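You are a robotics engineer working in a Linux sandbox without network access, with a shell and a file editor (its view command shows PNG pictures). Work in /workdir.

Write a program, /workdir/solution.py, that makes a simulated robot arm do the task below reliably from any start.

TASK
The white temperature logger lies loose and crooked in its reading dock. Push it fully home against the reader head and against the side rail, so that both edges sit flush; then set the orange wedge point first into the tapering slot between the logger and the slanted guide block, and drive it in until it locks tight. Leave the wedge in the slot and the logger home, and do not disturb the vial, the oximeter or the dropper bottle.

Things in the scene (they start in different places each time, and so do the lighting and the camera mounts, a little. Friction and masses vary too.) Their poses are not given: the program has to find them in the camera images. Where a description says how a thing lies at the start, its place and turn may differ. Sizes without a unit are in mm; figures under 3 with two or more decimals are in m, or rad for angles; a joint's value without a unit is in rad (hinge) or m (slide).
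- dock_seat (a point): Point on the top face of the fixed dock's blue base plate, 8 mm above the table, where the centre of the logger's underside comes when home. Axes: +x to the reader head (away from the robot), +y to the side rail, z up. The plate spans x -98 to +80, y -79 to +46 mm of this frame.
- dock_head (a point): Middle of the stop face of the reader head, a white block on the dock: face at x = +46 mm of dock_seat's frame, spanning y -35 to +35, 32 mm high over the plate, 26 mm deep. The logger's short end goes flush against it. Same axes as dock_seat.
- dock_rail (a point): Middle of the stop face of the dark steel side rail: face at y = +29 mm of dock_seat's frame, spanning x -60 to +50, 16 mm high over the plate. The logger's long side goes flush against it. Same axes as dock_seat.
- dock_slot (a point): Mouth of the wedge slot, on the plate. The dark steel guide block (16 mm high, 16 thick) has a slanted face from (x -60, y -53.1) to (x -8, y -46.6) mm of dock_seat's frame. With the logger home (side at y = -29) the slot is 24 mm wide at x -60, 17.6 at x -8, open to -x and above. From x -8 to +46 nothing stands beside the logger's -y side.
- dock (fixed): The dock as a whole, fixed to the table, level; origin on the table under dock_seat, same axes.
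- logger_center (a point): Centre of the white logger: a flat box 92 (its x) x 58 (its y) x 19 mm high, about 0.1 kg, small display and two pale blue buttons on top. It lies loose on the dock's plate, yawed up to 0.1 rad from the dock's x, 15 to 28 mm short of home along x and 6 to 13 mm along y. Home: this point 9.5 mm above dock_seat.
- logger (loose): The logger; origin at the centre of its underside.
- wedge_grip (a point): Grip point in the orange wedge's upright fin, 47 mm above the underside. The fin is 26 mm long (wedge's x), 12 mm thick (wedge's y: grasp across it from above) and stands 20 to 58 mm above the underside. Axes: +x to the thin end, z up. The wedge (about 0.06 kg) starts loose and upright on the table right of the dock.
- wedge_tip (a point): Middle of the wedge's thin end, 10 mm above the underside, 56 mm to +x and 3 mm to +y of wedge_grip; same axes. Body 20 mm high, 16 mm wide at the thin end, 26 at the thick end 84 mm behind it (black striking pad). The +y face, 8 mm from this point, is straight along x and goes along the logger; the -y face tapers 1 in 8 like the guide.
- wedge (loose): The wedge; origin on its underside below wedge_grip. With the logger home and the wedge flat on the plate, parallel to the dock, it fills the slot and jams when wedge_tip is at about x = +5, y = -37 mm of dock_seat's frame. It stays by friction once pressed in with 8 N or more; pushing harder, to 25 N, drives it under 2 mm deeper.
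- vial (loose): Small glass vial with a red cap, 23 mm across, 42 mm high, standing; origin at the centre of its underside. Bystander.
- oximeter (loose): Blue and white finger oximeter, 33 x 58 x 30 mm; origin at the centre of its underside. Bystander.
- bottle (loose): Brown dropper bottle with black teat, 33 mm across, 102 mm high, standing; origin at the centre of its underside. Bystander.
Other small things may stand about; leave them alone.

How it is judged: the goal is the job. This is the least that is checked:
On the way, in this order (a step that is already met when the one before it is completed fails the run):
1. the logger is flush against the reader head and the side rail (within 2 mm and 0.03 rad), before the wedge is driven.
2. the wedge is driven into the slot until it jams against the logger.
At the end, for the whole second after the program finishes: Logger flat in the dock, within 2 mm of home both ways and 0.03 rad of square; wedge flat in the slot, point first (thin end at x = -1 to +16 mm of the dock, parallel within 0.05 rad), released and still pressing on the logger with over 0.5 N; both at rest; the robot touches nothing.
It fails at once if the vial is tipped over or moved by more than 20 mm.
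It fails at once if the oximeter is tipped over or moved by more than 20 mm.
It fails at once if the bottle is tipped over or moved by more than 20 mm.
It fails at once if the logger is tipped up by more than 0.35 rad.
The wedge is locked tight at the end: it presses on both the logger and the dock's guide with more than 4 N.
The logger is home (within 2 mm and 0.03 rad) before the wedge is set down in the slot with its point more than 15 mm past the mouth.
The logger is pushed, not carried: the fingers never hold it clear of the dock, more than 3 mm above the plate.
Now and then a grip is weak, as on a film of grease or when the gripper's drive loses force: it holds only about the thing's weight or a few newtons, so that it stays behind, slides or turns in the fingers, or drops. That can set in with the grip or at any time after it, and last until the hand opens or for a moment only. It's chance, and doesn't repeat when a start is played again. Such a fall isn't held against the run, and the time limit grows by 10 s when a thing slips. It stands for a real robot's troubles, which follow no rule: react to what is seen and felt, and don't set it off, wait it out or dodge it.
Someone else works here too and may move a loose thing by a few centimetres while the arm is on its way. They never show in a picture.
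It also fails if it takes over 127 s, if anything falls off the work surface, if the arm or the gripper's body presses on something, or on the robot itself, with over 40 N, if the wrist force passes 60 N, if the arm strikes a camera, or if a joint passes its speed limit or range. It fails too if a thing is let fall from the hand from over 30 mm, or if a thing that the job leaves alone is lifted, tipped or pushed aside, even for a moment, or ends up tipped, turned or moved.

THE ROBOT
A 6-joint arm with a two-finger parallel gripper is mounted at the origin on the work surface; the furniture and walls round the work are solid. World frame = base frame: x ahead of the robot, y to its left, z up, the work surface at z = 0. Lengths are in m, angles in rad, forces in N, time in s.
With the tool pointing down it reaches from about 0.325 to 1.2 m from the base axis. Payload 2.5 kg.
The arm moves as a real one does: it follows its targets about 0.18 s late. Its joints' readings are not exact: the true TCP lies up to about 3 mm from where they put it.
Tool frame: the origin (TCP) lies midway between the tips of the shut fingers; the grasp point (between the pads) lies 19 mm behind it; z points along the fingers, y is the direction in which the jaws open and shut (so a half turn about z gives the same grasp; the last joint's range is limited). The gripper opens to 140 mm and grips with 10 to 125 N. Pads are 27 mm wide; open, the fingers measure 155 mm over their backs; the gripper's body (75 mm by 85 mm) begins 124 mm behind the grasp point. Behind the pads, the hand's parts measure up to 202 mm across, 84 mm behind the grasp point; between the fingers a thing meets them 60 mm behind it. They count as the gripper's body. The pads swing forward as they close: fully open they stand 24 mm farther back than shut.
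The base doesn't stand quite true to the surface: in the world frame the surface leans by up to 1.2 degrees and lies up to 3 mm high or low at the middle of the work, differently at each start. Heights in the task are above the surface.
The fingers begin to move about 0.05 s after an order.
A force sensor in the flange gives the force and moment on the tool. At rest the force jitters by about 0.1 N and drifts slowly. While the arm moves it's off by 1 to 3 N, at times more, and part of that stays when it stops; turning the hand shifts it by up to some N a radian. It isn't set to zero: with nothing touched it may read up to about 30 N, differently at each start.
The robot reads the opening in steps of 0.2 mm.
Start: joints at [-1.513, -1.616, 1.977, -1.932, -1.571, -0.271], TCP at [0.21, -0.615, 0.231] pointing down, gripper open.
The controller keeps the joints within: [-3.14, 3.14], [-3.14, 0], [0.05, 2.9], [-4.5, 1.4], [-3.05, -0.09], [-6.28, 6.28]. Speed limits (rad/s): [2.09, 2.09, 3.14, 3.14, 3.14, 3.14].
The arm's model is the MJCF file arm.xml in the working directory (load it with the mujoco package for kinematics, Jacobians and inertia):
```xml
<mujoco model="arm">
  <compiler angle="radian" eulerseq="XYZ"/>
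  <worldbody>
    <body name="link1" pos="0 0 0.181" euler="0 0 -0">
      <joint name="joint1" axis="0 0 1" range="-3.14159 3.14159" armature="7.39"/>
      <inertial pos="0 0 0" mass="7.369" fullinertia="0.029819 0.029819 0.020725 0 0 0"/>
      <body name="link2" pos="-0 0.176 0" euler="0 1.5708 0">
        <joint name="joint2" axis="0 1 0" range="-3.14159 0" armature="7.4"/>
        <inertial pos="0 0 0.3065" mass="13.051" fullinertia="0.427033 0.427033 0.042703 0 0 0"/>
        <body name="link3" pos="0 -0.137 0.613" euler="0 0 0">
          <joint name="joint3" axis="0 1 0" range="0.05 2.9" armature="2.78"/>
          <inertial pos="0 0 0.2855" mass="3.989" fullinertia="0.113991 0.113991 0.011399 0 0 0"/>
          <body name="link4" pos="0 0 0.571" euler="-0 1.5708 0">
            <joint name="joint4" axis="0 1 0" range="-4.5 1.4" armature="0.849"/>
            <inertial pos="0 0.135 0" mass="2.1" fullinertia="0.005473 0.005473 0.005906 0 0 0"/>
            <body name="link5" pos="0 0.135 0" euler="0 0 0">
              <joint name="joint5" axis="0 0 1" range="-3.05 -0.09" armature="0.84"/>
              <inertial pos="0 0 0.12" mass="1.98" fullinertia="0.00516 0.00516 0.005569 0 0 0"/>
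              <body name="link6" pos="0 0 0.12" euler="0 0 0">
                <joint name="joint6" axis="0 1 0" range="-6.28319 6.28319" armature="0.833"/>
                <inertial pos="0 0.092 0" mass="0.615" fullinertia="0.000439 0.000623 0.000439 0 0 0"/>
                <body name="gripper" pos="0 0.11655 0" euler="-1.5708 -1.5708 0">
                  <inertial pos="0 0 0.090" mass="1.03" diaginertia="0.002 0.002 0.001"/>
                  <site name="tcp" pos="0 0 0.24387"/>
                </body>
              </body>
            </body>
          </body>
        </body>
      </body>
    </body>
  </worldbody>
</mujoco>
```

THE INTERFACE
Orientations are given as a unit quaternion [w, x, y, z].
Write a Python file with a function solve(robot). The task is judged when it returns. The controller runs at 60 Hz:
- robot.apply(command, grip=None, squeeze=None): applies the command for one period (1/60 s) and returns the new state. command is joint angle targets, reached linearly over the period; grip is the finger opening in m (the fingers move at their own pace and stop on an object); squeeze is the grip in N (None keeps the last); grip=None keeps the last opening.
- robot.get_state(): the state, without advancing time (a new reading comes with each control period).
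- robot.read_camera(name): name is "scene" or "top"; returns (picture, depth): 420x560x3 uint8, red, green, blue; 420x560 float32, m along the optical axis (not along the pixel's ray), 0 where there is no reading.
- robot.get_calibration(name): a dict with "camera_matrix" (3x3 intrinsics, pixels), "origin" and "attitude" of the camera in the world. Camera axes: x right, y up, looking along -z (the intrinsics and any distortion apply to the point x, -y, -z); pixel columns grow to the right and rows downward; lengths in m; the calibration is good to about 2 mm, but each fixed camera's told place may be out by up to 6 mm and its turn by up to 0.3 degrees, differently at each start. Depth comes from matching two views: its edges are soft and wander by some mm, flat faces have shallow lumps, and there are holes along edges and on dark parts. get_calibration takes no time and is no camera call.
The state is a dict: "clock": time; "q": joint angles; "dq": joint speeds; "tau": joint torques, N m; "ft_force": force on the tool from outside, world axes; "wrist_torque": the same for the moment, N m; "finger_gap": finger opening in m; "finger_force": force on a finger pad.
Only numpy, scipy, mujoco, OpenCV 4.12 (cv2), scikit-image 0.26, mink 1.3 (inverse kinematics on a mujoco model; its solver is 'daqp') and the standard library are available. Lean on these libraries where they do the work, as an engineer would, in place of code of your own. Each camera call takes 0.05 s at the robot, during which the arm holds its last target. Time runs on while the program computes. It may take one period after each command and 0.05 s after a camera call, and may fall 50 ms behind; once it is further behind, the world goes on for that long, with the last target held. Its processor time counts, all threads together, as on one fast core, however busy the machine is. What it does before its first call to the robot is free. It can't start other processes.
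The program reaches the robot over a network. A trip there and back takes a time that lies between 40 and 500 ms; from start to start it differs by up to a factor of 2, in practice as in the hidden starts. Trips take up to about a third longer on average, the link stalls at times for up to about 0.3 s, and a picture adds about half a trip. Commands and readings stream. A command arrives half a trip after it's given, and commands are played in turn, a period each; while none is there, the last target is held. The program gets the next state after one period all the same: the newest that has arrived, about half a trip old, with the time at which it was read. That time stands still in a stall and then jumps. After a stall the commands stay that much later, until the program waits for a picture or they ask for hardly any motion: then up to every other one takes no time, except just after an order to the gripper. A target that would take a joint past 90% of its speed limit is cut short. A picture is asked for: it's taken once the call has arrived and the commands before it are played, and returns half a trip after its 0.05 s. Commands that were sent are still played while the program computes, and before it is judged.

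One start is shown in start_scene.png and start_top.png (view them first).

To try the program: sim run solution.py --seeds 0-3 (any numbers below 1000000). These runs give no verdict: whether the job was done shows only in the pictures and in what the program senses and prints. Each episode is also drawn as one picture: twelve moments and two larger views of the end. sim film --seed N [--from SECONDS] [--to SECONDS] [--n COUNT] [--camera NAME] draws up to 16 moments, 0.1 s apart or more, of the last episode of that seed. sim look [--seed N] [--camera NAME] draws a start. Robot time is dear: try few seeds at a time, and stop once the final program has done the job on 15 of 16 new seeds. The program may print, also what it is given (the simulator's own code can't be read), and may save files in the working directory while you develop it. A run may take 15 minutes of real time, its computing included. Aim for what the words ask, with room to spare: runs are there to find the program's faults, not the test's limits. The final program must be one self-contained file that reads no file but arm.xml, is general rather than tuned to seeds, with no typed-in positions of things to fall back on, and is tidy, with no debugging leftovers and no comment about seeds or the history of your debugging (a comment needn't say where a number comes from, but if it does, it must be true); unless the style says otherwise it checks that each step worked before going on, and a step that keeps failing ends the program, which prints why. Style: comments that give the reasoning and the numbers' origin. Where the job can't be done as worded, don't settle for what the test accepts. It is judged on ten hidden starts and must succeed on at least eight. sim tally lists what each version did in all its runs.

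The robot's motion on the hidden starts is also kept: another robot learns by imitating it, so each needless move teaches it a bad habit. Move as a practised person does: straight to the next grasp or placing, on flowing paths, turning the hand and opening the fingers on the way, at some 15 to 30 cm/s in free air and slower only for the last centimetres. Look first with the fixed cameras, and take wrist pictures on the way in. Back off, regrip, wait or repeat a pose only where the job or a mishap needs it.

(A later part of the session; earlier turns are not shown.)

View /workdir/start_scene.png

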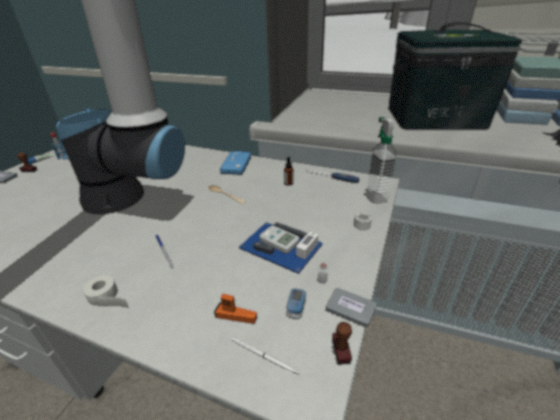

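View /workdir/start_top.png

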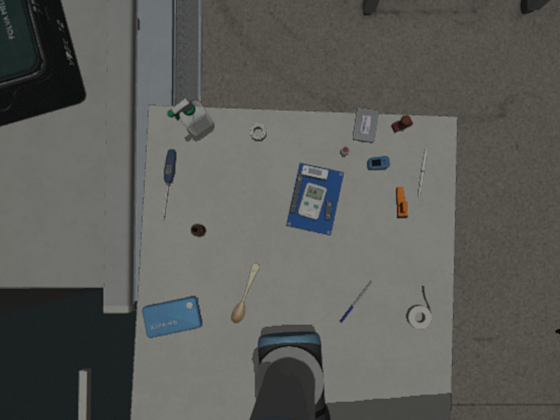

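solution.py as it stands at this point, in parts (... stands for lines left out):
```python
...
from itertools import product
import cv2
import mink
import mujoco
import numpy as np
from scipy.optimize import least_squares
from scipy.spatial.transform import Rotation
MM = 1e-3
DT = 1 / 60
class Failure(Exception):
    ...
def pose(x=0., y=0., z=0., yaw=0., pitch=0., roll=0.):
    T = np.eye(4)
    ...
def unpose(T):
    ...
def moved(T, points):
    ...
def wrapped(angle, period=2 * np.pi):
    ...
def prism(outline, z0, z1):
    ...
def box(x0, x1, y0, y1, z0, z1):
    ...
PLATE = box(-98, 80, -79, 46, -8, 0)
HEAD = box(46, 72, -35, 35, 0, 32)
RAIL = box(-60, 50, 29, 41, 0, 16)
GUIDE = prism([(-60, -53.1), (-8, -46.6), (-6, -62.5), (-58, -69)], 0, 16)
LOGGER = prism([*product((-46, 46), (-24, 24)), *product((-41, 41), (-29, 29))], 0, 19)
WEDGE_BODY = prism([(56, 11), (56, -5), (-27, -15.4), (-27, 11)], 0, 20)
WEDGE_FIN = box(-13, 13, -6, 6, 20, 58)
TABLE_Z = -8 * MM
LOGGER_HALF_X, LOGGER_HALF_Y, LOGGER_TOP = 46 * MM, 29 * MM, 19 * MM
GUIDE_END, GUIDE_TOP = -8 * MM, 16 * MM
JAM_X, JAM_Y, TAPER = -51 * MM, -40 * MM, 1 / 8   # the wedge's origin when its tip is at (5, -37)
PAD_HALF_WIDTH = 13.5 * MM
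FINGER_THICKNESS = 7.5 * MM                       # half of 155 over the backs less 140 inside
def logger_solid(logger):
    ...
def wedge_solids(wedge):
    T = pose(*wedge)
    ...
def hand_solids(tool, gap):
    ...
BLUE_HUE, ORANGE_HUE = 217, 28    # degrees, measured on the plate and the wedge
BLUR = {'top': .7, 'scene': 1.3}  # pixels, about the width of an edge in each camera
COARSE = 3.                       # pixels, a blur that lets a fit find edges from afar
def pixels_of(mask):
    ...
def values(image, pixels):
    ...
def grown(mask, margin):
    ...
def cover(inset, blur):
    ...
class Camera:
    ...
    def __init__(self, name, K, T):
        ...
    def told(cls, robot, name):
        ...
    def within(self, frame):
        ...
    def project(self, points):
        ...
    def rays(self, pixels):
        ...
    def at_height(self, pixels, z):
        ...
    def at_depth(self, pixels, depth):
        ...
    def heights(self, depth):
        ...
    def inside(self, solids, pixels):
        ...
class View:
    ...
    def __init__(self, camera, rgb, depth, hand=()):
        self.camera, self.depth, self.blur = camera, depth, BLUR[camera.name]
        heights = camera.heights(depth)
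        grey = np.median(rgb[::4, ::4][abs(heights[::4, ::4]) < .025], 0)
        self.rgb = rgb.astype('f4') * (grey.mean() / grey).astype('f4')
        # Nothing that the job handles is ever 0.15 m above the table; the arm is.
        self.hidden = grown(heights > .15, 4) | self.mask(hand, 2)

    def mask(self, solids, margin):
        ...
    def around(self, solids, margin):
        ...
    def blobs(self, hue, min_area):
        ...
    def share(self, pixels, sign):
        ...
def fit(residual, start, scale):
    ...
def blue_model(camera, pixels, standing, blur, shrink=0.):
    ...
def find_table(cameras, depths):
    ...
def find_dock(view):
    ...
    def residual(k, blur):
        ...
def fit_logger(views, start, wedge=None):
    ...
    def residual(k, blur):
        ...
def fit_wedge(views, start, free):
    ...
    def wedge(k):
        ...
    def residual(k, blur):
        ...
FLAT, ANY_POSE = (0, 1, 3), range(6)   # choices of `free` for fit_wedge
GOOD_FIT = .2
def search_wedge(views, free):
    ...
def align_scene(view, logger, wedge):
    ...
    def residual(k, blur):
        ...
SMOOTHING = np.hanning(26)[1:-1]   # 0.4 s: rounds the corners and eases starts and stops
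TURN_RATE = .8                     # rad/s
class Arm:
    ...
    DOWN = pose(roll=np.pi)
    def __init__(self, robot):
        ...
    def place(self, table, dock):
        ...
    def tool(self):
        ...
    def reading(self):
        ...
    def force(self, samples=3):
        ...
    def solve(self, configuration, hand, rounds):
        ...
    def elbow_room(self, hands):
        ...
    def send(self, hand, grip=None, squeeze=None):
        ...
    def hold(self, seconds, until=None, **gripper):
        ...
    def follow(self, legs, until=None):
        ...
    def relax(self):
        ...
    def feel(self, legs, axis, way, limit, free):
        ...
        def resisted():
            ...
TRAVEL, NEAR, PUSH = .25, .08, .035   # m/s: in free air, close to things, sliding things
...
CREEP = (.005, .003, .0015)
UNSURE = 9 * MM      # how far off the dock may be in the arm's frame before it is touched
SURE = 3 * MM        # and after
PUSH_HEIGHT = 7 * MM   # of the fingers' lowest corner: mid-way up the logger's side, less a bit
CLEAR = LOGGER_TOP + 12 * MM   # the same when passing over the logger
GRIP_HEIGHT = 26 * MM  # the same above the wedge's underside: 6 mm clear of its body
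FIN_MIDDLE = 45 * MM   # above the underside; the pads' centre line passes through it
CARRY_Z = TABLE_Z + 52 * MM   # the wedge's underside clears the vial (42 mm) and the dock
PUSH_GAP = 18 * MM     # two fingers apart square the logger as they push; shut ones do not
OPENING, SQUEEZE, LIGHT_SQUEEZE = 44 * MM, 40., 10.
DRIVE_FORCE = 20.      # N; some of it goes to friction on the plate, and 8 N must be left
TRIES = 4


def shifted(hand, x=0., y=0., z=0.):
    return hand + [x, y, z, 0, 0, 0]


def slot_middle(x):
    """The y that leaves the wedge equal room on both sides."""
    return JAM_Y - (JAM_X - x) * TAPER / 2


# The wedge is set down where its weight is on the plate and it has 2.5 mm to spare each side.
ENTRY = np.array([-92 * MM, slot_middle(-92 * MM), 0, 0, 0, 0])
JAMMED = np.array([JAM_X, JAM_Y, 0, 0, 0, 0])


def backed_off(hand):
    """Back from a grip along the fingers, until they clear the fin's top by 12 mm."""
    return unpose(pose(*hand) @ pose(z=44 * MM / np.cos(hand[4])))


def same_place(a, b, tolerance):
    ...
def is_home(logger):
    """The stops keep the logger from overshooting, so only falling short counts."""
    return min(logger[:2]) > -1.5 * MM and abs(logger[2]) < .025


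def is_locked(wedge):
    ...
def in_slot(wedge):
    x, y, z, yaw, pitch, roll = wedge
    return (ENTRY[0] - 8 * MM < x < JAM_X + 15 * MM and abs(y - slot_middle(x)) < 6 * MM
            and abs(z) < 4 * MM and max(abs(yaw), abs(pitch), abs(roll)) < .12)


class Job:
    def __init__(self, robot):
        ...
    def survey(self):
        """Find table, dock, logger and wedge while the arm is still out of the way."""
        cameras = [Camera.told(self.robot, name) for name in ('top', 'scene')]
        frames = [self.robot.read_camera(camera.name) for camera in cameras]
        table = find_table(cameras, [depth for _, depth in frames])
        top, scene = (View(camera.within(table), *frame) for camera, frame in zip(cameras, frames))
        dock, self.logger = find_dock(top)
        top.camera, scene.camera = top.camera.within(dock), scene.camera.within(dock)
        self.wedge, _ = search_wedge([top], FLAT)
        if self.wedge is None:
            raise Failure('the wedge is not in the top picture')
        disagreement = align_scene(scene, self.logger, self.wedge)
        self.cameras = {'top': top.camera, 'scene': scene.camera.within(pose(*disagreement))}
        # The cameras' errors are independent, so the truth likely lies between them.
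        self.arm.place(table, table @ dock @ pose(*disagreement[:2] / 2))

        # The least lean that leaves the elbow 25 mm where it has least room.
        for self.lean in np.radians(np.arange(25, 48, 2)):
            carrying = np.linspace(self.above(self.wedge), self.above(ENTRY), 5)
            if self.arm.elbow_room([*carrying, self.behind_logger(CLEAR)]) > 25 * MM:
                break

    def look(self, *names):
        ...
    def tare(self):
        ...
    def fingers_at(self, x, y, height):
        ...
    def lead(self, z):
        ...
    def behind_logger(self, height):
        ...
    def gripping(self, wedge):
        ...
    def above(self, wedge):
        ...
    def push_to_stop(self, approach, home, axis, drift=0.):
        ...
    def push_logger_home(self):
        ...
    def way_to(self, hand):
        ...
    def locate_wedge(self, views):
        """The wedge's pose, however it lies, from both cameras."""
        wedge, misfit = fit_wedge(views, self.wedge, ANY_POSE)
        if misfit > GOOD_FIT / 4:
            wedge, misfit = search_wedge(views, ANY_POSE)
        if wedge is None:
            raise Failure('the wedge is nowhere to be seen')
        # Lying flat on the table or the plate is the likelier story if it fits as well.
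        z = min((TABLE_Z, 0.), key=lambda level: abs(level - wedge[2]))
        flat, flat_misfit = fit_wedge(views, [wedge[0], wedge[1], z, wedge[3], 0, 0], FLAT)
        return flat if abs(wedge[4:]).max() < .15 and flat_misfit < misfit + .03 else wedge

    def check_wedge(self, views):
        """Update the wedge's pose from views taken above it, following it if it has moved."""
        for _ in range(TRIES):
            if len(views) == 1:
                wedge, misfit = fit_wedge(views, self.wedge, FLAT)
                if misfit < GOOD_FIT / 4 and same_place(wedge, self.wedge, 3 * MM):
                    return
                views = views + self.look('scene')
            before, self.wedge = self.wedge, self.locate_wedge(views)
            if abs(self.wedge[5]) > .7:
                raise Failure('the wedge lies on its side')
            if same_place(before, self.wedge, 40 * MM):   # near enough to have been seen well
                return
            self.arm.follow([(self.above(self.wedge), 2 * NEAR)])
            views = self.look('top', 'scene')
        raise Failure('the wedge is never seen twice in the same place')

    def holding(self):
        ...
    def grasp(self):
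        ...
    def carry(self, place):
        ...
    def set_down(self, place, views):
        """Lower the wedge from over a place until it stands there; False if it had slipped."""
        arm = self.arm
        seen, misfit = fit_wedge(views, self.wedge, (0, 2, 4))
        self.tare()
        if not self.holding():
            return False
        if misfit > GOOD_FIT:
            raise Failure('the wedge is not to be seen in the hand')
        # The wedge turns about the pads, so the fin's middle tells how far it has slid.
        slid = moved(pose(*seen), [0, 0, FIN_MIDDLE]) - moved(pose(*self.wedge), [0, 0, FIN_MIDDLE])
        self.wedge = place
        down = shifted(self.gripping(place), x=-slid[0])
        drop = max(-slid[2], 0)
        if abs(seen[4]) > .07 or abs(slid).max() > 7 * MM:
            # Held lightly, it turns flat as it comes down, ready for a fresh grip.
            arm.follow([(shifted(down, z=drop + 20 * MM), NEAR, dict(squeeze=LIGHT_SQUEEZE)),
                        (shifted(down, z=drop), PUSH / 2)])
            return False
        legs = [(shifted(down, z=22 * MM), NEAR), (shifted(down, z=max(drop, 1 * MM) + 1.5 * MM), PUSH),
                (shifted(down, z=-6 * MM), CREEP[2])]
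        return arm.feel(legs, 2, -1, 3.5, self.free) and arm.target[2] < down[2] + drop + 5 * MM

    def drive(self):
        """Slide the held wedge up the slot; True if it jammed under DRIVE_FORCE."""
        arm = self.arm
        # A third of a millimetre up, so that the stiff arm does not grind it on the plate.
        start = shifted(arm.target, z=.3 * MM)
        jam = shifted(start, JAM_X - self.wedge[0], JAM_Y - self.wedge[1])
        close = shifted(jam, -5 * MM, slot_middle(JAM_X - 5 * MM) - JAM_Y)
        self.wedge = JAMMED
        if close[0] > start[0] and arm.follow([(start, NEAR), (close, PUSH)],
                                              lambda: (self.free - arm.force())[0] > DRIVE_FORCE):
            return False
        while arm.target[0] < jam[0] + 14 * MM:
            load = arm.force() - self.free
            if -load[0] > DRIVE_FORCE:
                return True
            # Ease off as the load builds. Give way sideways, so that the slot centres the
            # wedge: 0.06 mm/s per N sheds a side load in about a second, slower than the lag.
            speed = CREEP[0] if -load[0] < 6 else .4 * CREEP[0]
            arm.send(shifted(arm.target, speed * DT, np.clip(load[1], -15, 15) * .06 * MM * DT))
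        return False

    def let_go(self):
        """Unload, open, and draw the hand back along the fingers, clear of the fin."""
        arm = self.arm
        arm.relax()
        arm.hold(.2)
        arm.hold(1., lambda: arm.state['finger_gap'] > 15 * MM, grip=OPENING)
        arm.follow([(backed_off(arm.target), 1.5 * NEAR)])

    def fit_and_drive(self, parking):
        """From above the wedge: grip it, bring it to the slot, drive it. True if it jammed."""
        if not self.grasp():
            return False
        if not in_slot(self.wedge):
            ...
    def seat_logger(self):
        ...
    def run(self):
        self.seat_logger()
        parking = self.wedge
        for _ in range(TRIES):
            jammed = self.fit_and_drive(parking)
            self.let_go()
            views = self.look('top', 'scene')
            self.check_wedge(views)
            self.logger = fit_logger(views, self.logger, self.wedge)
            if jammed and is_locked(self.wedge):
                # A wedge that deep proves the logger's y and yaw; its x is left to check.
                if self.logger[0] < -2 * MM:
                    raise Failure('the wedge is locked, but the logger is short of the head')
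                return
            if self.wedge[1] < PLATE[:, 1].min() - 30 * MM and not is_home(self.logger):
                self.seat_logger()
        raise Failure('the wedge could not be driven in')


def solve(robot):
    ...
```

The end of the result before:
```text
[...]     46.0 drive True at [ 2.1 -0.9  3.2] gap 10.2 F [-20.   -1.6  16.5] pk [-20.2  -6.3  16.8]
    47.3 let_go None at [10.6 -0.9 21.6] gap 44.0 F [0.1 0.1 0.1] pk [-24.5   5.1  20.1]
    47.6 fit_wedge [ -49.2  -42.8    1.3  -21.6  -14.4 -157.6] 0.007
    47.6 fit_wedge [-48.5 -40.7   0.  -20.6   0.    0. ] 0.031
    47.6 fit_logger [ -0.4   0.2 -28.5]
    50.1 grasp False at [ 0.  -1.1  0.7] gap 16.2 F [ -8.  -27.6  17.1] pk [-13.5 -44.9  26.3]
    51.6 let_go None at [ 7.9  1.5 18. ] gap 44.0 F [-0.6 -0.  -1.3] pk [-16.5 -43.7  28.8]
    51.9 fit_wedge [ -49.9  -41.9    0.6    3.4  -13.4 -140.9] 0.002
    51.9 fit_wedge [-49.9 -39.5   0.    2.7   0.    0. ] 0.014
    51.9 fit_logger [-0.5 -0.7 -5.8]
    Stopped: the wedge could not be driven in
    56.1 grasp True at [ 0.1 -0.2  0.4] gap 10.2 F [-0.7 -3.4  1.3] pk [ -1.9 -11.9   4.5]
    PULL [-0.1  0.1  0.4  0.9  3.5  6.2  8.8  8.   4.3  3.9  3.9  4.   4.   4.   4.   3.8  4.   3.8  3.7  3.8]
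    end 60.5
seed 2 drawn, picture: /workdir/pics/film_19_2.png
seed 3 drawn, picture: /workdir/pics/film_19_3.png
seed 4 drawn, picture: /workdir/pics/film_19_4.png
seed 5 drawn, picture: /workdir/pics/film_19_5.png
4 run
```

```bash
cd /workdir; cat > shots.py <<'E'
import pickle,sys,numpy as np,cv2
from solution import *
d=pickle.load(open(sys.argv[1],'rb'));T=[]
for n,fr,tg,g in d['shots'][int(sys.argv[2]):int(sys.argv[3])]:
    cam=Camera(n,d['cal'][n]['camera_matrix'],d['cams'][n]);x,y=cam.project(np.array([[tg[0],tg[1],.02]]))[0].astype(int)
    w=int(sys.argv[4]) if len(sys.argv)>4 else 40
    T.append(cv2.resize(np.pad(fr[0],((w,w),(w,w),(0,0)))[y:y+2*w,x:x+2*w,::-1],(450,450),interpolation=cv2.INTER_CUBIC))
while len(T)%4:T.append(T[0]*0)
cv2.imwrite(sys.argv[5] if len(sys.argv)>5 else 'v.png',np.vstack([np.hstack(T[i:i+4]) for i in range(0,len(T),4)]))
E
ls -t data; python shots.py $(ls data/r60[01]_4*) 3 11; python shots.py $(ls data/r60[01]_-*) 5 13 40 w.png
```

View /workdir/v.png

View /workdir/w.png

```text
r651_16.pkl
r601_44.pkl
r600_-7.pkl
r552_61.pkl
r620_127.pkl
e0.605.pkl
probe.pkl
c1799216232.205.pkl
c1799216232.130.pkl
c1799216231.989.pkl
c1799216231.953.pkl
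```

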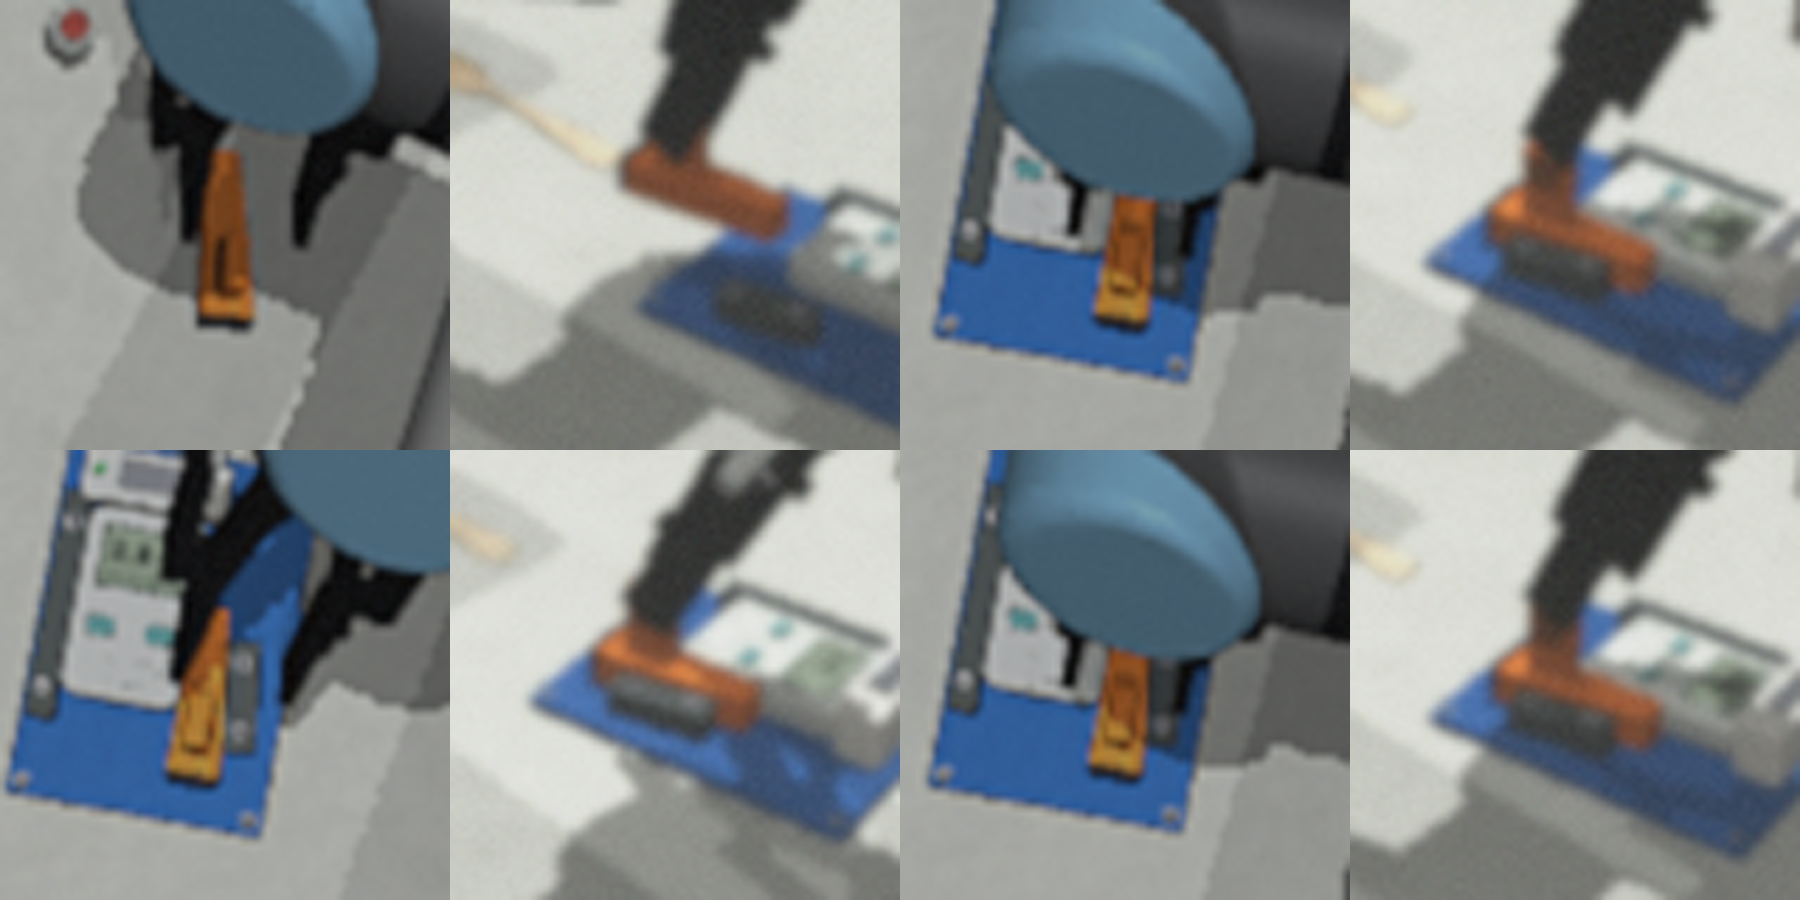

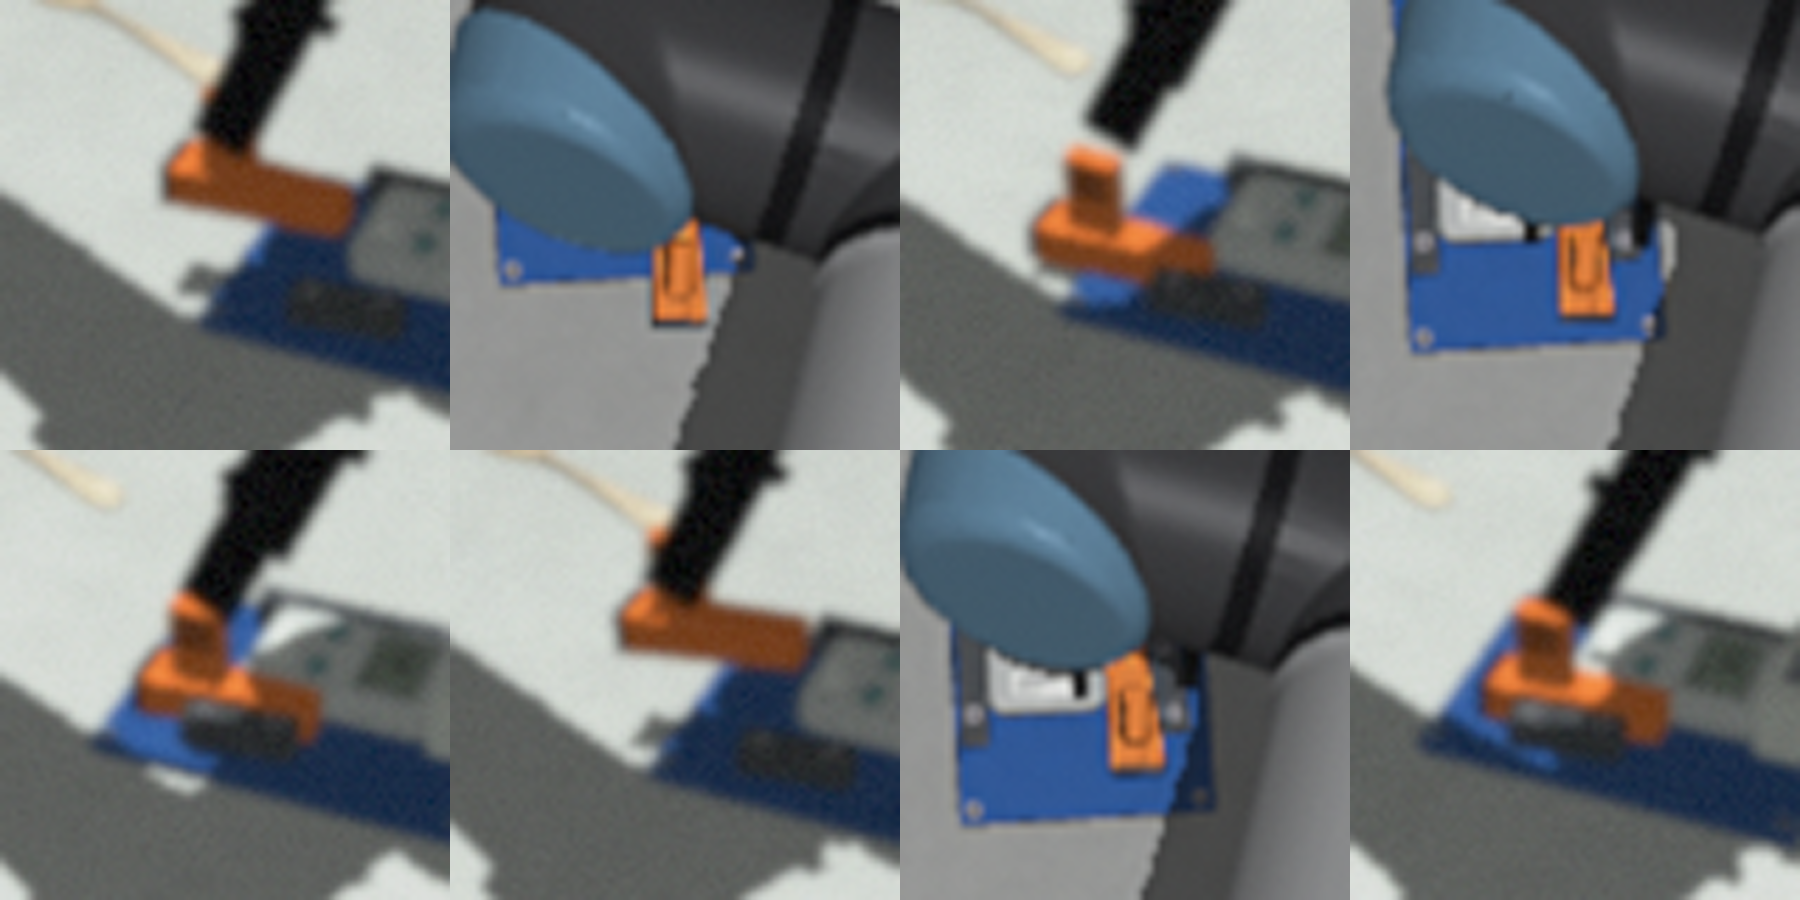

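```bash
cd /workdir; cat > e5.py <<'E'
exec(open('ed.py').read())
rep("np.arange(25, 48, 2)","np.arange(32, 48, 2)")
rep("        # The least lean that leaves the elbow 25 mm where it has least room.","        # The least lean that leaves the elbow 25 mm where it has least room; from 32\n        # degrees on, the top camera also sees the wedge past the wrist.")
rep("self.mask(hand, 2)","self.mask(hand, 1)")
rep('''by 12 mm."""
    return unpose(pose(*hand) @ pose(z=44 * MM''','''by 20 mm."""
    return unpose(pose(*hand) @ pose(z=52 * MM''')
between("        # Lying flat on the table or","    def check_wedge",'''        # Half hidden, a wedge shows its tilt poorly: if lying flat fits too, it lies flat.
        weight = moved(pose(*wedge), [8 * MM, 0, 0])[:2]
        on_plate = (PLATE.min(0)[:2] < weight).all() and (weight < PLATE.max(0)[:2]).all()
        start = [wedge[0], wedge[1], 0 if on_plate else TABLE_Z, wedge[3], 0, 0]
        flat, flat_misfit = fit_wedge(views, start, FLAT)
        if flat_misfit > misfit + .05:
            return wedge
        # Deep in the slot it has no room to be askew, and a crooked grip would strain the wrist.
        return along_slot(flat[0]) if in_slot(flat) and flat[0] > JAM_X - 25 * MM else flat

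''')
between("def slot_middle","def backed_off",'''def along_slot(x):
    """The wedge's pose at this depth, square and with equal room on both sides."""
    return np.array([x, JAM_Y - max(JAM_X - x, 0) * TAPER / 2, 0, 0, 0, 0])


# The wedge is set down where its weight is on the plate and it has 2.5 mm to spare each side.
ENTRY = along_slot(-92 * MM)


''')
rep("abs(y - slot_middle(x))","abs(y - along_slot(x)[1])")
rep("abs(roll)) < .12)","abs(roll)) < .15)")
between("    def drive(","    def let_go",'''    def drive(self):
        """Slide the held wedge up the slot; True if it jammed there under DRIVE_FORCE."""
        arm = self.arm
        # The grip as it really is, raised a hair so that the stiff arm does not grind the plate.
        grip = np.linalg.solve(pose(*self.wedge), pose(*shifted(arm.target, z=.3 * MM)))

        def hand(x):
            return unpose(pose(*along_slot(x)) @ grip)

        def stopped():
            return (self.free - arm.force())[0] > DRIVE_FORCE

        depth = self.wedge[0]
        arm.follow([(hand(depth), NEAR), (hand(max(depth, JAM_X - 5 * MM)), PUSH)], stopped)
        # 14 mm past the jam without the force means that the fin is sliding in the fingers.
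        while not stopped() and arm.target[0] < hand(JAM_X + 14 * MM)[0]:
            # Ease off as the load builds. Give way sideways, so that the slot centres the
            # wedge: 0.06 mm/s per N sheds a side load in about a second, slower than the lag.
            load = arm.force() - self.free
            speed = CREEP[0] if -load[0] < 6 else .4 * CREEP[0]
            arm.send(shifted(arm.target, speed * DT, np.clip(load[1], -15, 15) * .06 * MM * DT))
        if arm.reading()[0] < hand(JAM_X - 6 * MM)[0]:   # caught on something: back out
            self.wedge = ENTRY
            arm.follow([(hand(ENTRY[0]), PUSH)])
            return False
        self.wedge = along_slot(JAM_X)
        return stopped()

''')
rep("max(drop, 1 * MM) + 1.5 * MM","drop + 2.5 * MM")
rep("DRIVE_FORCE = 20. ","DRIVE_FORCE = 18. ")
rep('''    """The stops keep the logger from overshooting, so only falling short counts."""
    return min(logger[:2]) > -1.5 * MM''','''    """Only falling short counts. White bleeds into blue: a logger at home reads 0.5 mm short."""
    return min(logger[:2]) > -1.8 * MM''')
rep("if self.logger[0] < -2 * MM:","if self.logger[0] < -2.5 * MM:")
open('solution.py','w').write(s)
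E
python e5.py; sed -i 's/pk=(L\[:,13:16\]-/pk=(L[min(40,len(L)-1) if name=="push_to_stop" else 0:,13:16]-/' trace.py.in; rm data/r*; cat solution.py trace.py.in > dev.py; sim run dev.py --seeds 4-9
```

```text
seed 4: ran (33.36 s, 0.07 s of it while the program computed)
  peaks (forces smoothed over 0.04 s; joint_speed as a share of its limit): {'wrist_N': 31.58, 'joint_speed': 0.23}
  printed:
    0.0 search_wedge [  49.5 -237.9   -8.   136.9    0.     0. ] 0.000
    0.0 align_scene [-0.3 -0.2  4.7  0.9]
    0.0 survey dock [ 597.6   46.1    7.4 -215.7   11.7   -7. ] lean 32 logger [-20.5 -10.9 -63.6] pk [0. 0. 0.]
    5.0 fit_logger [-18.8 -12.4 -14.1]
    10.0 push_to_stop shift [3.3 0. ] pk [-6.8 -1.7  1.6]
    15.1 push_to_stop shift [-0.  -1.5] pk [-2.3 -6.  -1.5]
    16.9 fit_logger [-0.3 -0.6  2.5]
    16.9 fit_wedge [  49.7 -237.9   -8.   135.2    0.     0. ] 0.000
    19.3 grasp True at [0.1 0.  0.2] gap 10.4 F [ 1.6  1.4 12.7] pk [ 2.8  1.5 16.9]
    21.3 carry True at [ 42.7 -58.8  -0. ] gap 10.4 F [-0.4  0.2 -1.1] pk [-2.  -2.   4.7]
    21.6 fit_logger [ 2.8 -1.5 33.2]
    21.6 fit_wedge [-94.8 -42.6  42.8   0.  -17.5   0. ] 0.000
    25.9 set_down True at [ 3.6 -0.   0.5] gap 10.4 F [-0.8 -0.   4.5] pk [-1.  -0.9  5.2]
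    29.0 drive True at [ 1.9 -0.5  0.8] gap 10.4 F [-18.1  -3.5  12. ] pk [-18.5  -3.6  19.3]
    30.5 let_go None at [14.6 -0.4 20.9] gap 44.0 F [-0.6  0.3  0.4] pk [-26.4  -4.   19.3]
    30.8 fit_wedge [ -49.2  -41.9    0.7   -1.6  -31.3 -121.7] 0.019
    30.8 fit_wedge [-49.2 -40.5   0.   -5.3   0.    0. ] 0.031
    30.8 fit_logger [ -0.3   1.2 -28.1]
    Done: the logger is home and the wedge is locked.
    end 30.8
seed 5: ran (33.28 s, 0.07 s of it while the program computed)
  peaks (forces smoothed over 0.04 s; joint_speed as a share of its limit): {'wrist_N': 27.7, 'joint_speed': 0.24}
  printed:
    0.0 search_wedge [-166.7 -246.    -8.  -294.7    0.     0. ] 0.000
    0.0 align_scene [ 2.2 -2.3  1.7  3.8]
    0.0 survey dock [ 651.9   16.1    8.1 -112.     3.4   15.6] lean 32 logger [-28.  -10.9 -88.8] pk [0. 0. 0.]
    4.9 fit_logger [-27.  -11.5 -84.2]
    9.1 push_to_stop shift [-0.8  0. ] pk [-6.1 -1.1  1.3]
    14.7 push_to_stop shift [0.  0.2] pk [-2.4 -5.7 -1.4]
    16.8 fit_logger [-0.3 -0.7  4. ]
    16.8 fit_wedge [-166.7 -246.1   -8.  -309.     0.     0. ] 0.000
    18.9 grasp True at [ 0.1 -0.   0.2] gap 10.2 F [-0.3 -0.7  2.2] pk [-1.4 -2.4  5.5]
    20.8 carry True at [-18.5 -51.1  -0. ] gap 10.2 F [-1.7 -1.2 -2.8] pk [-2.3 -2.6  6.2]
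    21.1 fit_logger [ 2.  -1.7 23.6]
    21.1 fit_wedge [-93.9 -42.6  41.2   0.  -39.7   0. ] 0.000
    26.2 set_down True at [ 3.7 -0.   0.6] gap 10.2 F [-0.7  0.4  3.8] pk [-1.2  1.1  3.8]
    29.3 drive True at [ 2.2 -0.3  0.9] gap 10.2 F [-18.3  -2.6  11.9] pk [-18.5  -3.   14.3]
    30.7 let_go None at [19.  -0.4 27.6] gap 44.0 F [0.3 1.4 0.9] pk [-23.4  -3.5  16.2]
    31.0 fit_wedge [-49.7 -39.    1.2   4.2  40.7 140.6] 0.016
    31.0 fit_wedge [-49.2 -40.8   0.    3.9   0.    0. ] 0.022
    31.0 fit_logger [ -0.4   0.3 -44.9]
    Done: the logger is home and the wedge is locked.
    end 31.0
seed 6: ran (34.96 s, 0.07 s of it while the program computed)
  peaks (forces smoothed over 0.04 s; joint_speed as a share of its limit): {'wrist_N': 28.98, 'joint_speed': 0.29}
  printed:
    0.0 search_wedge [ -45.4 -253.7   -8.   604.4    0.     0. ] 0.039
    0.0 align_scene [-0.2  3.9  4.3 -4.5]
    0.0 survey dock [587.1  11.1   8.5 -60.1  11.8   2.2] lean 32 logger [-15.5  -8.8 -30.5] pk [0. 0. 0.]
    4.8 fit_logger [-14.9 -12.1 -24.6]
    8.4 push_to_stop shift [-2.8  0. ] pk [-6.4  1.3  2.1]
    13.9 push_to_stop shift [ 0.  -0.2] pk [-2.3 -5.8  1.2]
    15.7 fit_logger [-0.7 -0.5 -0.1]
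    15.7 fit_wedge [ -45.4 -253.7   -8.   604.4    0.     0. ] inf
    16.6 fit_wedge [ -58.8 -238.1  -29.9  560.   -38.4  -15.3] 0.000
    16.6 fit_wedge [ -45.6 -253.8   -8.   601.8    0.     0. ] 0.000
    18.8 grasp True at [0.1 0.1 0.2] gap 10.4 F [-0.2  0.8  4.7] pk [ 1.1  1.5 14. ]
    20.8 carry True at [ 19.7 -88.7  -0.2] gap 10.4 F [-0.3  0.6 -0. ] pk [-1.5  3.7  6. ]
    21.1 fit_logger [ 0.7 -2.1  7.2]
    21.1 fit_wedge [-94.7 -42.6  38.9   0.  -30.2   0. ] 0.000
    27.6 set_down True at [ 4.1 -0.   0.9] gap 10.4 F [0.1 0.3 5.2] pk [-1.1  1.1  6.1]
    30.6 drive True at [2.4 0.  1. ] gap 10.4 F [-18.3  -0.2   9.8] pk [-18.7   2.3  17.7]
    32.2 let_go None at [13.9  0.  19.4] gap 44.0 F [ 0.2  0.6 -0.2] pk [-25.7  -2.   16.4]
    32.5 fit_wedge [-49.1 -39.2   0.6  -0.9  26.3 122.4] 0.000
    32.5 fit_wedge [-48.7 -40.6   0.   -4.9   0.    0. ] 0.006
    32.5 fit_logger [ -1.1   0.5 -36.6]
    Done: the logger is home and the wedge is locked.
    end 32.5
seed 7: ran (89.26 s, 0.08 s of it while the program computed)
  peaks (forces smoothed over 0.04 s; joint_speed as a share of its limit): {'wrist_N': 19.47, 'joint_speed': 0.23}
  printed:
    0.0 search_wedge [ -85.1 -355.6   -8.  -107.2    0.     0. ] 0.000
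    0.0 align_scene [ -5.3   3.9   1.4 -11.4]
    0.0 survey dock [ 616.    90.4    8.6 -135.8   -9.1   18.8] lean 32 logger [-24.5  -7.5  63.7] pk [0. 0. 0.]
    5.4 fit_logger [-21.5 -12.8  21.7]
    9.4 push_to_stop shift [-2.6 -0. ] pk [-6.   1.1  2.5]
    13.7 push_to_stop shift [ 0. -4.] pk [-2.6 -6.2  1.8]
    15.9 fit_logger [-0.4 -0.6  0.3]
    15.9 fit_wedge [ -84.7 -355.6   -8.  -104.1    0.     0. ] 0.000
    18.4 grasp True at [ 0.1 -0.   0.3] gap 10.4 F [-0.4 -0.9  2.3] pk [-1.2 -2.2  4.1]
    20.8 carry True at [  2.  -77.9  -0. ] gap 10.4 F [-0.1 -0.9  0. ] pk [-2.1 -2.7  7.1]
    21.1 fit_logger [ 2.2 -7.7 29.7]
    23.6 carry True at [-1.4 79.6 -0. ] gap 10.4 F [ 0.2 -0.4  0.6] pk [-1.6 -2.9 -2.9]
    23.9 fit_wedge [ -87.8 -355.6   38.3 -107.2   -4.7    0. ] 0.000
    31.4 set_down True at [ 2.8 -0.   0.3] gap 10.4 F [-0.9  1.   5.6] pk [-1.3  1.2  6.8]
    33.0 let_go None at [11.7 -0.9 14.5] gap 44.0 F [-0.8  0.4  0.2] pk [-3.7  3.7 18.8]
    33.3 fit_wedge [ -82.  -357.9  -10.  -113.1  -11.5   14.1] 0.000
    33.3 fit_wedge [ -81.5 -358.4   -8.  -120.3    0.     0. ] 0.000
    33.3 fit_logger [-0.2 -0.5  5.6]
    36.3 grasp True at [0.1 0.  0.2] gap 10.2 F [ 0.8 -0.   0.1] pk [ 1.5 -2.9 -1.3]
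    38.7 carry True at [  2.9 -76.   -0. ] gap 10.2 F [ 1.  -0.7  0.7] pk [ 1.9 -2.1  2.3]
    39.0 fit_logger [ 2.3 -7.4 24.8]
    41.6 carry True at [-1.4 76.3 -0. ] gap 10.2 F [-0.9 -0.8 -0.7] pk [ 2.9 -1.5 -2.2]
    41.9 fit_wedge [ -88.5 -355.6   38.9 -107.2   -8.3    0. ] 0.000
    49.1 set_down True at [3.7 0.  0. ] gap 10.2 F [-0.6  0.7  4.3] pk [1.4 0.9 4.8]
    50.7 let_go None at [15.6 -1.3 19.1] gap 44.0 F [0.1 1.5 0.6] pk [-3.3  3.8 17.1]
    51.0 fit_wedge [ -82.1 -357.9   -9.9 -109.9   -9.4   16.4] 0.000
    51.0 fit_wedge [ -81.6 -358.4   -8.  -116.6    0.     0. ] 0.000
    51.0 fit_logger [-0.2 -0.5  5.5]
    54.0 grasp True at [0.1 0.  0.2] gap 10.2 F [-0.5  0.9  0.5] pk [-1.4  3.1 -1.5]
    56.4 carry True at [  3.5 -95.9  -0. ] gap 10.2 F [-0.4  0.4  0.1] pk [-2.2 -2.6  3. ]
    56.7 fit_logger [ 2.3 -7.2 21. ]
    59.3 carry True at [-1.4 76.3 -0. ] gap 10.2 F [-1.   0.2 -0.2] pk [-1.9  2.8 -2.2]
    59.5 fit_wedge [ -88.7 -355.6   38.8 -107.2   -6.4    0. ] 0.000
    66.9 set_down True at [ 3.8 -0.   0.1] gap 10.2 F [-1.1  0.7  4.8] pk [-1.5 -1.   5.6]
    68.4 let_go None at [11.9 -0.8 13.1] gap 44.0 F [-0.3  0.1 -0.2] pk [-3.9  3.3 18.5]
    68.7 fit_wedge [ -82.1 -357.9   -9.9 -110.5   -7.7   16.1] 0.000
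    68.7 fit_wedge [ -81.6 -358.4   -8.  -117.4    0.     0. ] 0.001
    68.7 fit_logger [-0.3 -0.5  4.6]
    71.8 grasp True at [ 0.1 -0.   0.2] gap 10.2 F [ 0.5  0.8 -0. ] pk [ 1.3  3.1 -1.2]
    74.2 carry True at [  2.9 -77.7  -0. ] gap 10.2 F [ 1.   0.4 -1. ] pk [ 1.8 -2.2 -3.3]
    74.5 fit_logger [ 2.1 -7.2 24.4]
    77.1 carry True at [-1.3 74.6 -0. ] gap 10.2 F [ 0.7 -0.1 -1.5] pk [-1.8 -1.9 -2.2]
    77.4 fit_wedge [ -88.7 -355.6   38.8 -107.2   -4.8    0. ] 0.000
    84.7 set_down True at [3.8 0.  0. ] gap 10.2 F [-0.9  0.7  4.3] pk [-0.9  0.9  4.9]
    86.3 let_go None at [11.8 -0.8 13.1] gap 44.0 F [-0.1  1.  -0.3] pk [-4.   3.8 19.1]
    86.6 fit_wedge [ -82.1 -357.9   -9.8 -109.5   -8.2   14.7] 0.000
    86.6 fit_wedge [ -81.6 -358.4   -8.  -116.8    0.     0. ] 0.000
    86.6 fit_logger [-0.2 -0.5  5.4]
    Stopped: the wedge could not be driven in
    end 86.6
seed 8: ran (76.18 s, 0.07 s of it while the program computed)
  peaks (forces smoothed over 0.04 s; joint_speed as a share of its limit): {'wrist_N': 18.23, 'joint_speed': 0.26}; upsets: ['wedge was moved 16 mm at 3.6 s']
  printed:
    0.0 search_wedge [ -92.6 -213.9   -8.  -469.5    0.     0. ] 0.000
    0.0 align_scene [ 5.   4.1 -4.2 -7.9]
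    0.0 survey dock [561.3  55.5   7.6 142.4   6.6  -1.8] lean 32 logger [-17.  -10.8 -21.6] pk [0. 0. 0.]
    4.9 fit_logger [-16.  -15.6 -98. ]
    8.7 push_to_stop shift [-2.7  0. ] pk [-6.3  1.4  1.5]
    14.2 push_to_stop shift [-0.  -0.7] pk [-3.1 -7.2  2.1]
    16.1 fit_logger [-0.4 -1.1 -3.6]
    16.1 fit_wedge [ -81.4 -202.4   -8.  -469.8    0.     0. ] 0.000
    16.8 fit_wedge [ -81.5 -202.2   -8.6 -490.4  -40.    28. ] 0.000
    16.8 fit_wedge [ -82.1 -202.3   -8.  -480.1    0.     0. ] 0.000
    19.3 grasp True at [ 0.1 -0.1  0.4] gap 10.2 F [-0.3  0.9  2.4] pk [-1.   1.6  6.7]
    20.9 carry True at [  5.1 -73.7  -0. ] gap 10.2 F [ 1.4  2.1 -0.3] pk [-1.8  3.   9.7]
    21.2 fit_logger [ 1.6 -8.1 31.3]
    23.0 carry True at [-3.4 55.3  0. ] gap 10.2 F [ 1.7  1.3 -1.3] pk [ 2.6  4.7 -2.2]
    23.3 fit_wedge [ -83.3 -202.3   42.4 -480.1   -5.7    0. ] 0.000
    27.9 set_down True at [ 1.5 -0.   0.4] gap 10.2 F [-0.8  0.7  4.5] pk [-1.3 -1.3  5.1]
    29.4 let_go None at [12.1 -5.5 19.5] gap 44.0 F [-0.9 -0.2 -0.1] pk [-2.8  2.8 16.1]
    29.7 fit_wedge [ -80.5 -202.7   -8.3 -484.6  -31.    37.6] 0.002
    29.7 fit_wedge [ -81.  -202.9   -8.  -478.3    0.     0. ] 0.000
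    29.7 fit_logger [-0.4 -1.1 -2.4]
    32.5 grasp True at [ 0.1 -0.   0.2] gap 10.2 F [-0.2 -0.1  6.6] pk [ 1.4 -1.1 19. ]
    34.1 carry True at [  5.2 -63.5  -0. ] gap 10.2 F [1.7 0.1 1.2] pk [ 1.9 -2.9  7.2]
    34.4 fit_logger [ 1.5 -8.  30.9]
    36.2 carry True at [-3.5 56.9  0. ] gap 10.2 F [ 0.1 -0.5  0.2] pk [ 3.3  3.  -2.2]
    36.5 fit_wedge [ -83.2 -202.3   42.6 -480.1   -7.3    0. ] 0.000
    41.1 set_down True at [1.4 0.  0.3] gap 10.2 F [-0.4  0.7  3.9] pk [ 1.2 -1.   4.3]
    42.7 let_go None at [13.3 -6.2 21.8] gap 44.0 F [ 0.1  0.4 -0.4] pk [-2.9  3.4 16.4]
    43.0 fit_wedge [ -80.5 -202.7   -8.3 -484.9  -33.1   38.4] 0.000
    43.0 fit_wedge [ -81.  -202.9   -8.  -478.7    0.     0. ] 0.000
    43.0 fit_logger [-0.4 -1.1 -2.2]
    45.8 grasp True at [ 0.1 -0.   0.1] gap 10.2 F [0.6 0.7 5.5] pk [ 1.3  1.5 16.9]
    47.4 carry True at [  5.5 -68.3  -0. ] gap 10.2 F [ 2.   2.3 -0.8] pk [2.8 2.9 4.7]
    47.7 fit_logger [ 1.3 -7.9 37.9]
    49.4 carry True at [-3.8 60.1  0. ] gap 10.2 F [ 2.4  2.2 -0.7] pk [ 2.8  3.6 -2.4]
    49.7 fit_wedge [ -83.3 -202.3   42.7 -480.1   -5.8    0. ] 0.000
    54.4 set_down True at [1.4 0.  0.2] gap 10.2 F [-0.3  0.1  4.1] pk [1.4 0.9 4.5]
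    55.9 let_go None at [12.  -5.5 19.3] gap 44.0 F [-0.8  0.5  1. ] pk [-2.3  2.6 15.1]
    56.2 fit_wedge [ -80.6 -202.7   -8.4 -483.1  -31.9   36.4] 0.002
    56.2 fit_wedge [ -81.  -202.9   -8.  -477.8    0.     0. ] 0.000
    56.2 fit_logger [-0.4 -1.1 -3.3]
    58.9 grasp True at [ 0.1 -0.1  0.3] gap 10.2 F [ 0.3 -0.3  1.9] pk [-0.8 -1.9  4.8]
    60.5 carry True at [  6.1 -76.5   0. ] gap 11.4 F [ 1.5  1.7 -0.1] pk [ 2.6 -3.1  6.4]
    60.9 fit_logger [ 1.2 -8.1 40.8]
    62.6 carry True at [-4.  63.4  0. ] gap 11.4 F [ 1.2 -0.5 -0.9] pk [ 3.9  3.2 -1.6]
    62.9 fit_wedge [ -83.3 -202.3   42.8 -480.1   -8.6    0. ] 0.000
    71.9 set_down False at [ 1.6 -0.1 -5.9] gap 11.4 F [-0.  -0.5  1.6] pk [-0.9 -1.   2.1]
    73.4 let_go None at [12.7 -5.8 14. ] gap 44.0 F [-0.7 -0.7 -0.3] pk [-1.3 -1.1  1.9]
    73.7 fit_wedge [ -80.4 -202.6   -8.3 -486.8  -33.6   35.8] 0.000
    73.7 fit_wedge [ -80.8 -202.8   -8.  -480.7    0.     0. ] 0.000
    73.7 fit_logger [-0.4 -1.1 -2.2]
    Stopped: the wedge could not be driven in
    end 73.7
seed 9: ran (32.22 s, 0.08 s of it while the program computed)
  peaks (forces smoothed over 0.04 s; joint_speed as a share of its limit): {'wrist_N': 31.52, 'joint_speed': 0.27}; upsets: ['wedge was moved 22 mm at 3.0 s']
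  printed:
    0.0 search_wedge [-143.8 -163.2   -8.  -635.8    0.     0. ] 0.000
    0.0 align_scene [-10.5   1.4   3.1  -0.7]
    0.0 survey dock [583.7   1.7   8.3 135.8  12.8  -4.5] lean 32 logger [-19.1  -7.   82.2] pk [0. 0. 0.]
    4.5 fit_logger [-18.8  -7.5  66.1]
    8.2 push_to_stop shift [-2.4  0. ] pk [-5.9  1.6 -1. ]
    12.8 push_to_stop shift [-0.  -2.5] pk [-3.2 -6.8 -1.4]
    14.6 fit_logger [-0.6 -0.5 -3.6]
    14.6 fit_wedge [-164.2 -171.4   -8.  -632.     0.     0. ] 0.000
    15.3 fit_wedge [-163.7 -171.2   -9.3 -639.5  -33.    31.3] 0.002
    15.3 fit_wedge [-164.  -171.4   -8.  -638.2    0.     0. ] 0.000
    17.6 grasp True at [ 0.2 -0.2  0.3] gap 10.2 F [ 1.7 -0.9  6. ] pk [ 2.6  2.3 11.7]
    19.2 carry True at [-26.9 -48.   -0.1] gap 10.2 F [-2.7  0.1 -0.4] pk [-3.6  3.1 10.2]
    19.6 fit_logger [ 0.1 -2.1 24.8]
    19.6 fit_wedge [-93.8 -42.6  41.7   0.   -7.1   0. ] 0.000
    24.7 set_down True at [ 2.2 -0.   0.1] gap 10.2 F [-0.3  0.3  4. ] pk [-0.8  0.9  4.1]
    28.2 drive True at [ 2.8 -0.2  0.3] gap 10.2 F [-18.3  -2.6  10.2] pk [-18.8  -2.9  15.3]
    29.6 let_go None at [18.3 -0.2 25. ] gap 44.0 F [-0.2 -0.5  0.9] pk [-28.1  -3.8  17.8]
    29.9 fit_wedge [-49.7 -39.6   0.6   0.   25.6 106.7] 0.002
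    29.9 fit_wedge [-49.3 -41.    0.    2.5   0.    0. ] 0.000
    29.9 fit_logger [ -0.2   1.1 -45.1]
    Done: the logger is home and the wedge is locked.
    end 29.9
seed 4 drawn, picture: /workdir/pics/film_25_4.png
seed 5 drawn, picture: /workdir/pics/film_25_5.png
seed 6 drawn, picture: /workdir/pics/film_25_6.png
seed 7 drawn, picture: /workdir/pics/film_25_7.png
seed 8 drawn, picture: /workdir/pics/film_25_8.png
seed 9 drawn, picture: /workdir/pics/film_25_9.png
6 run
```

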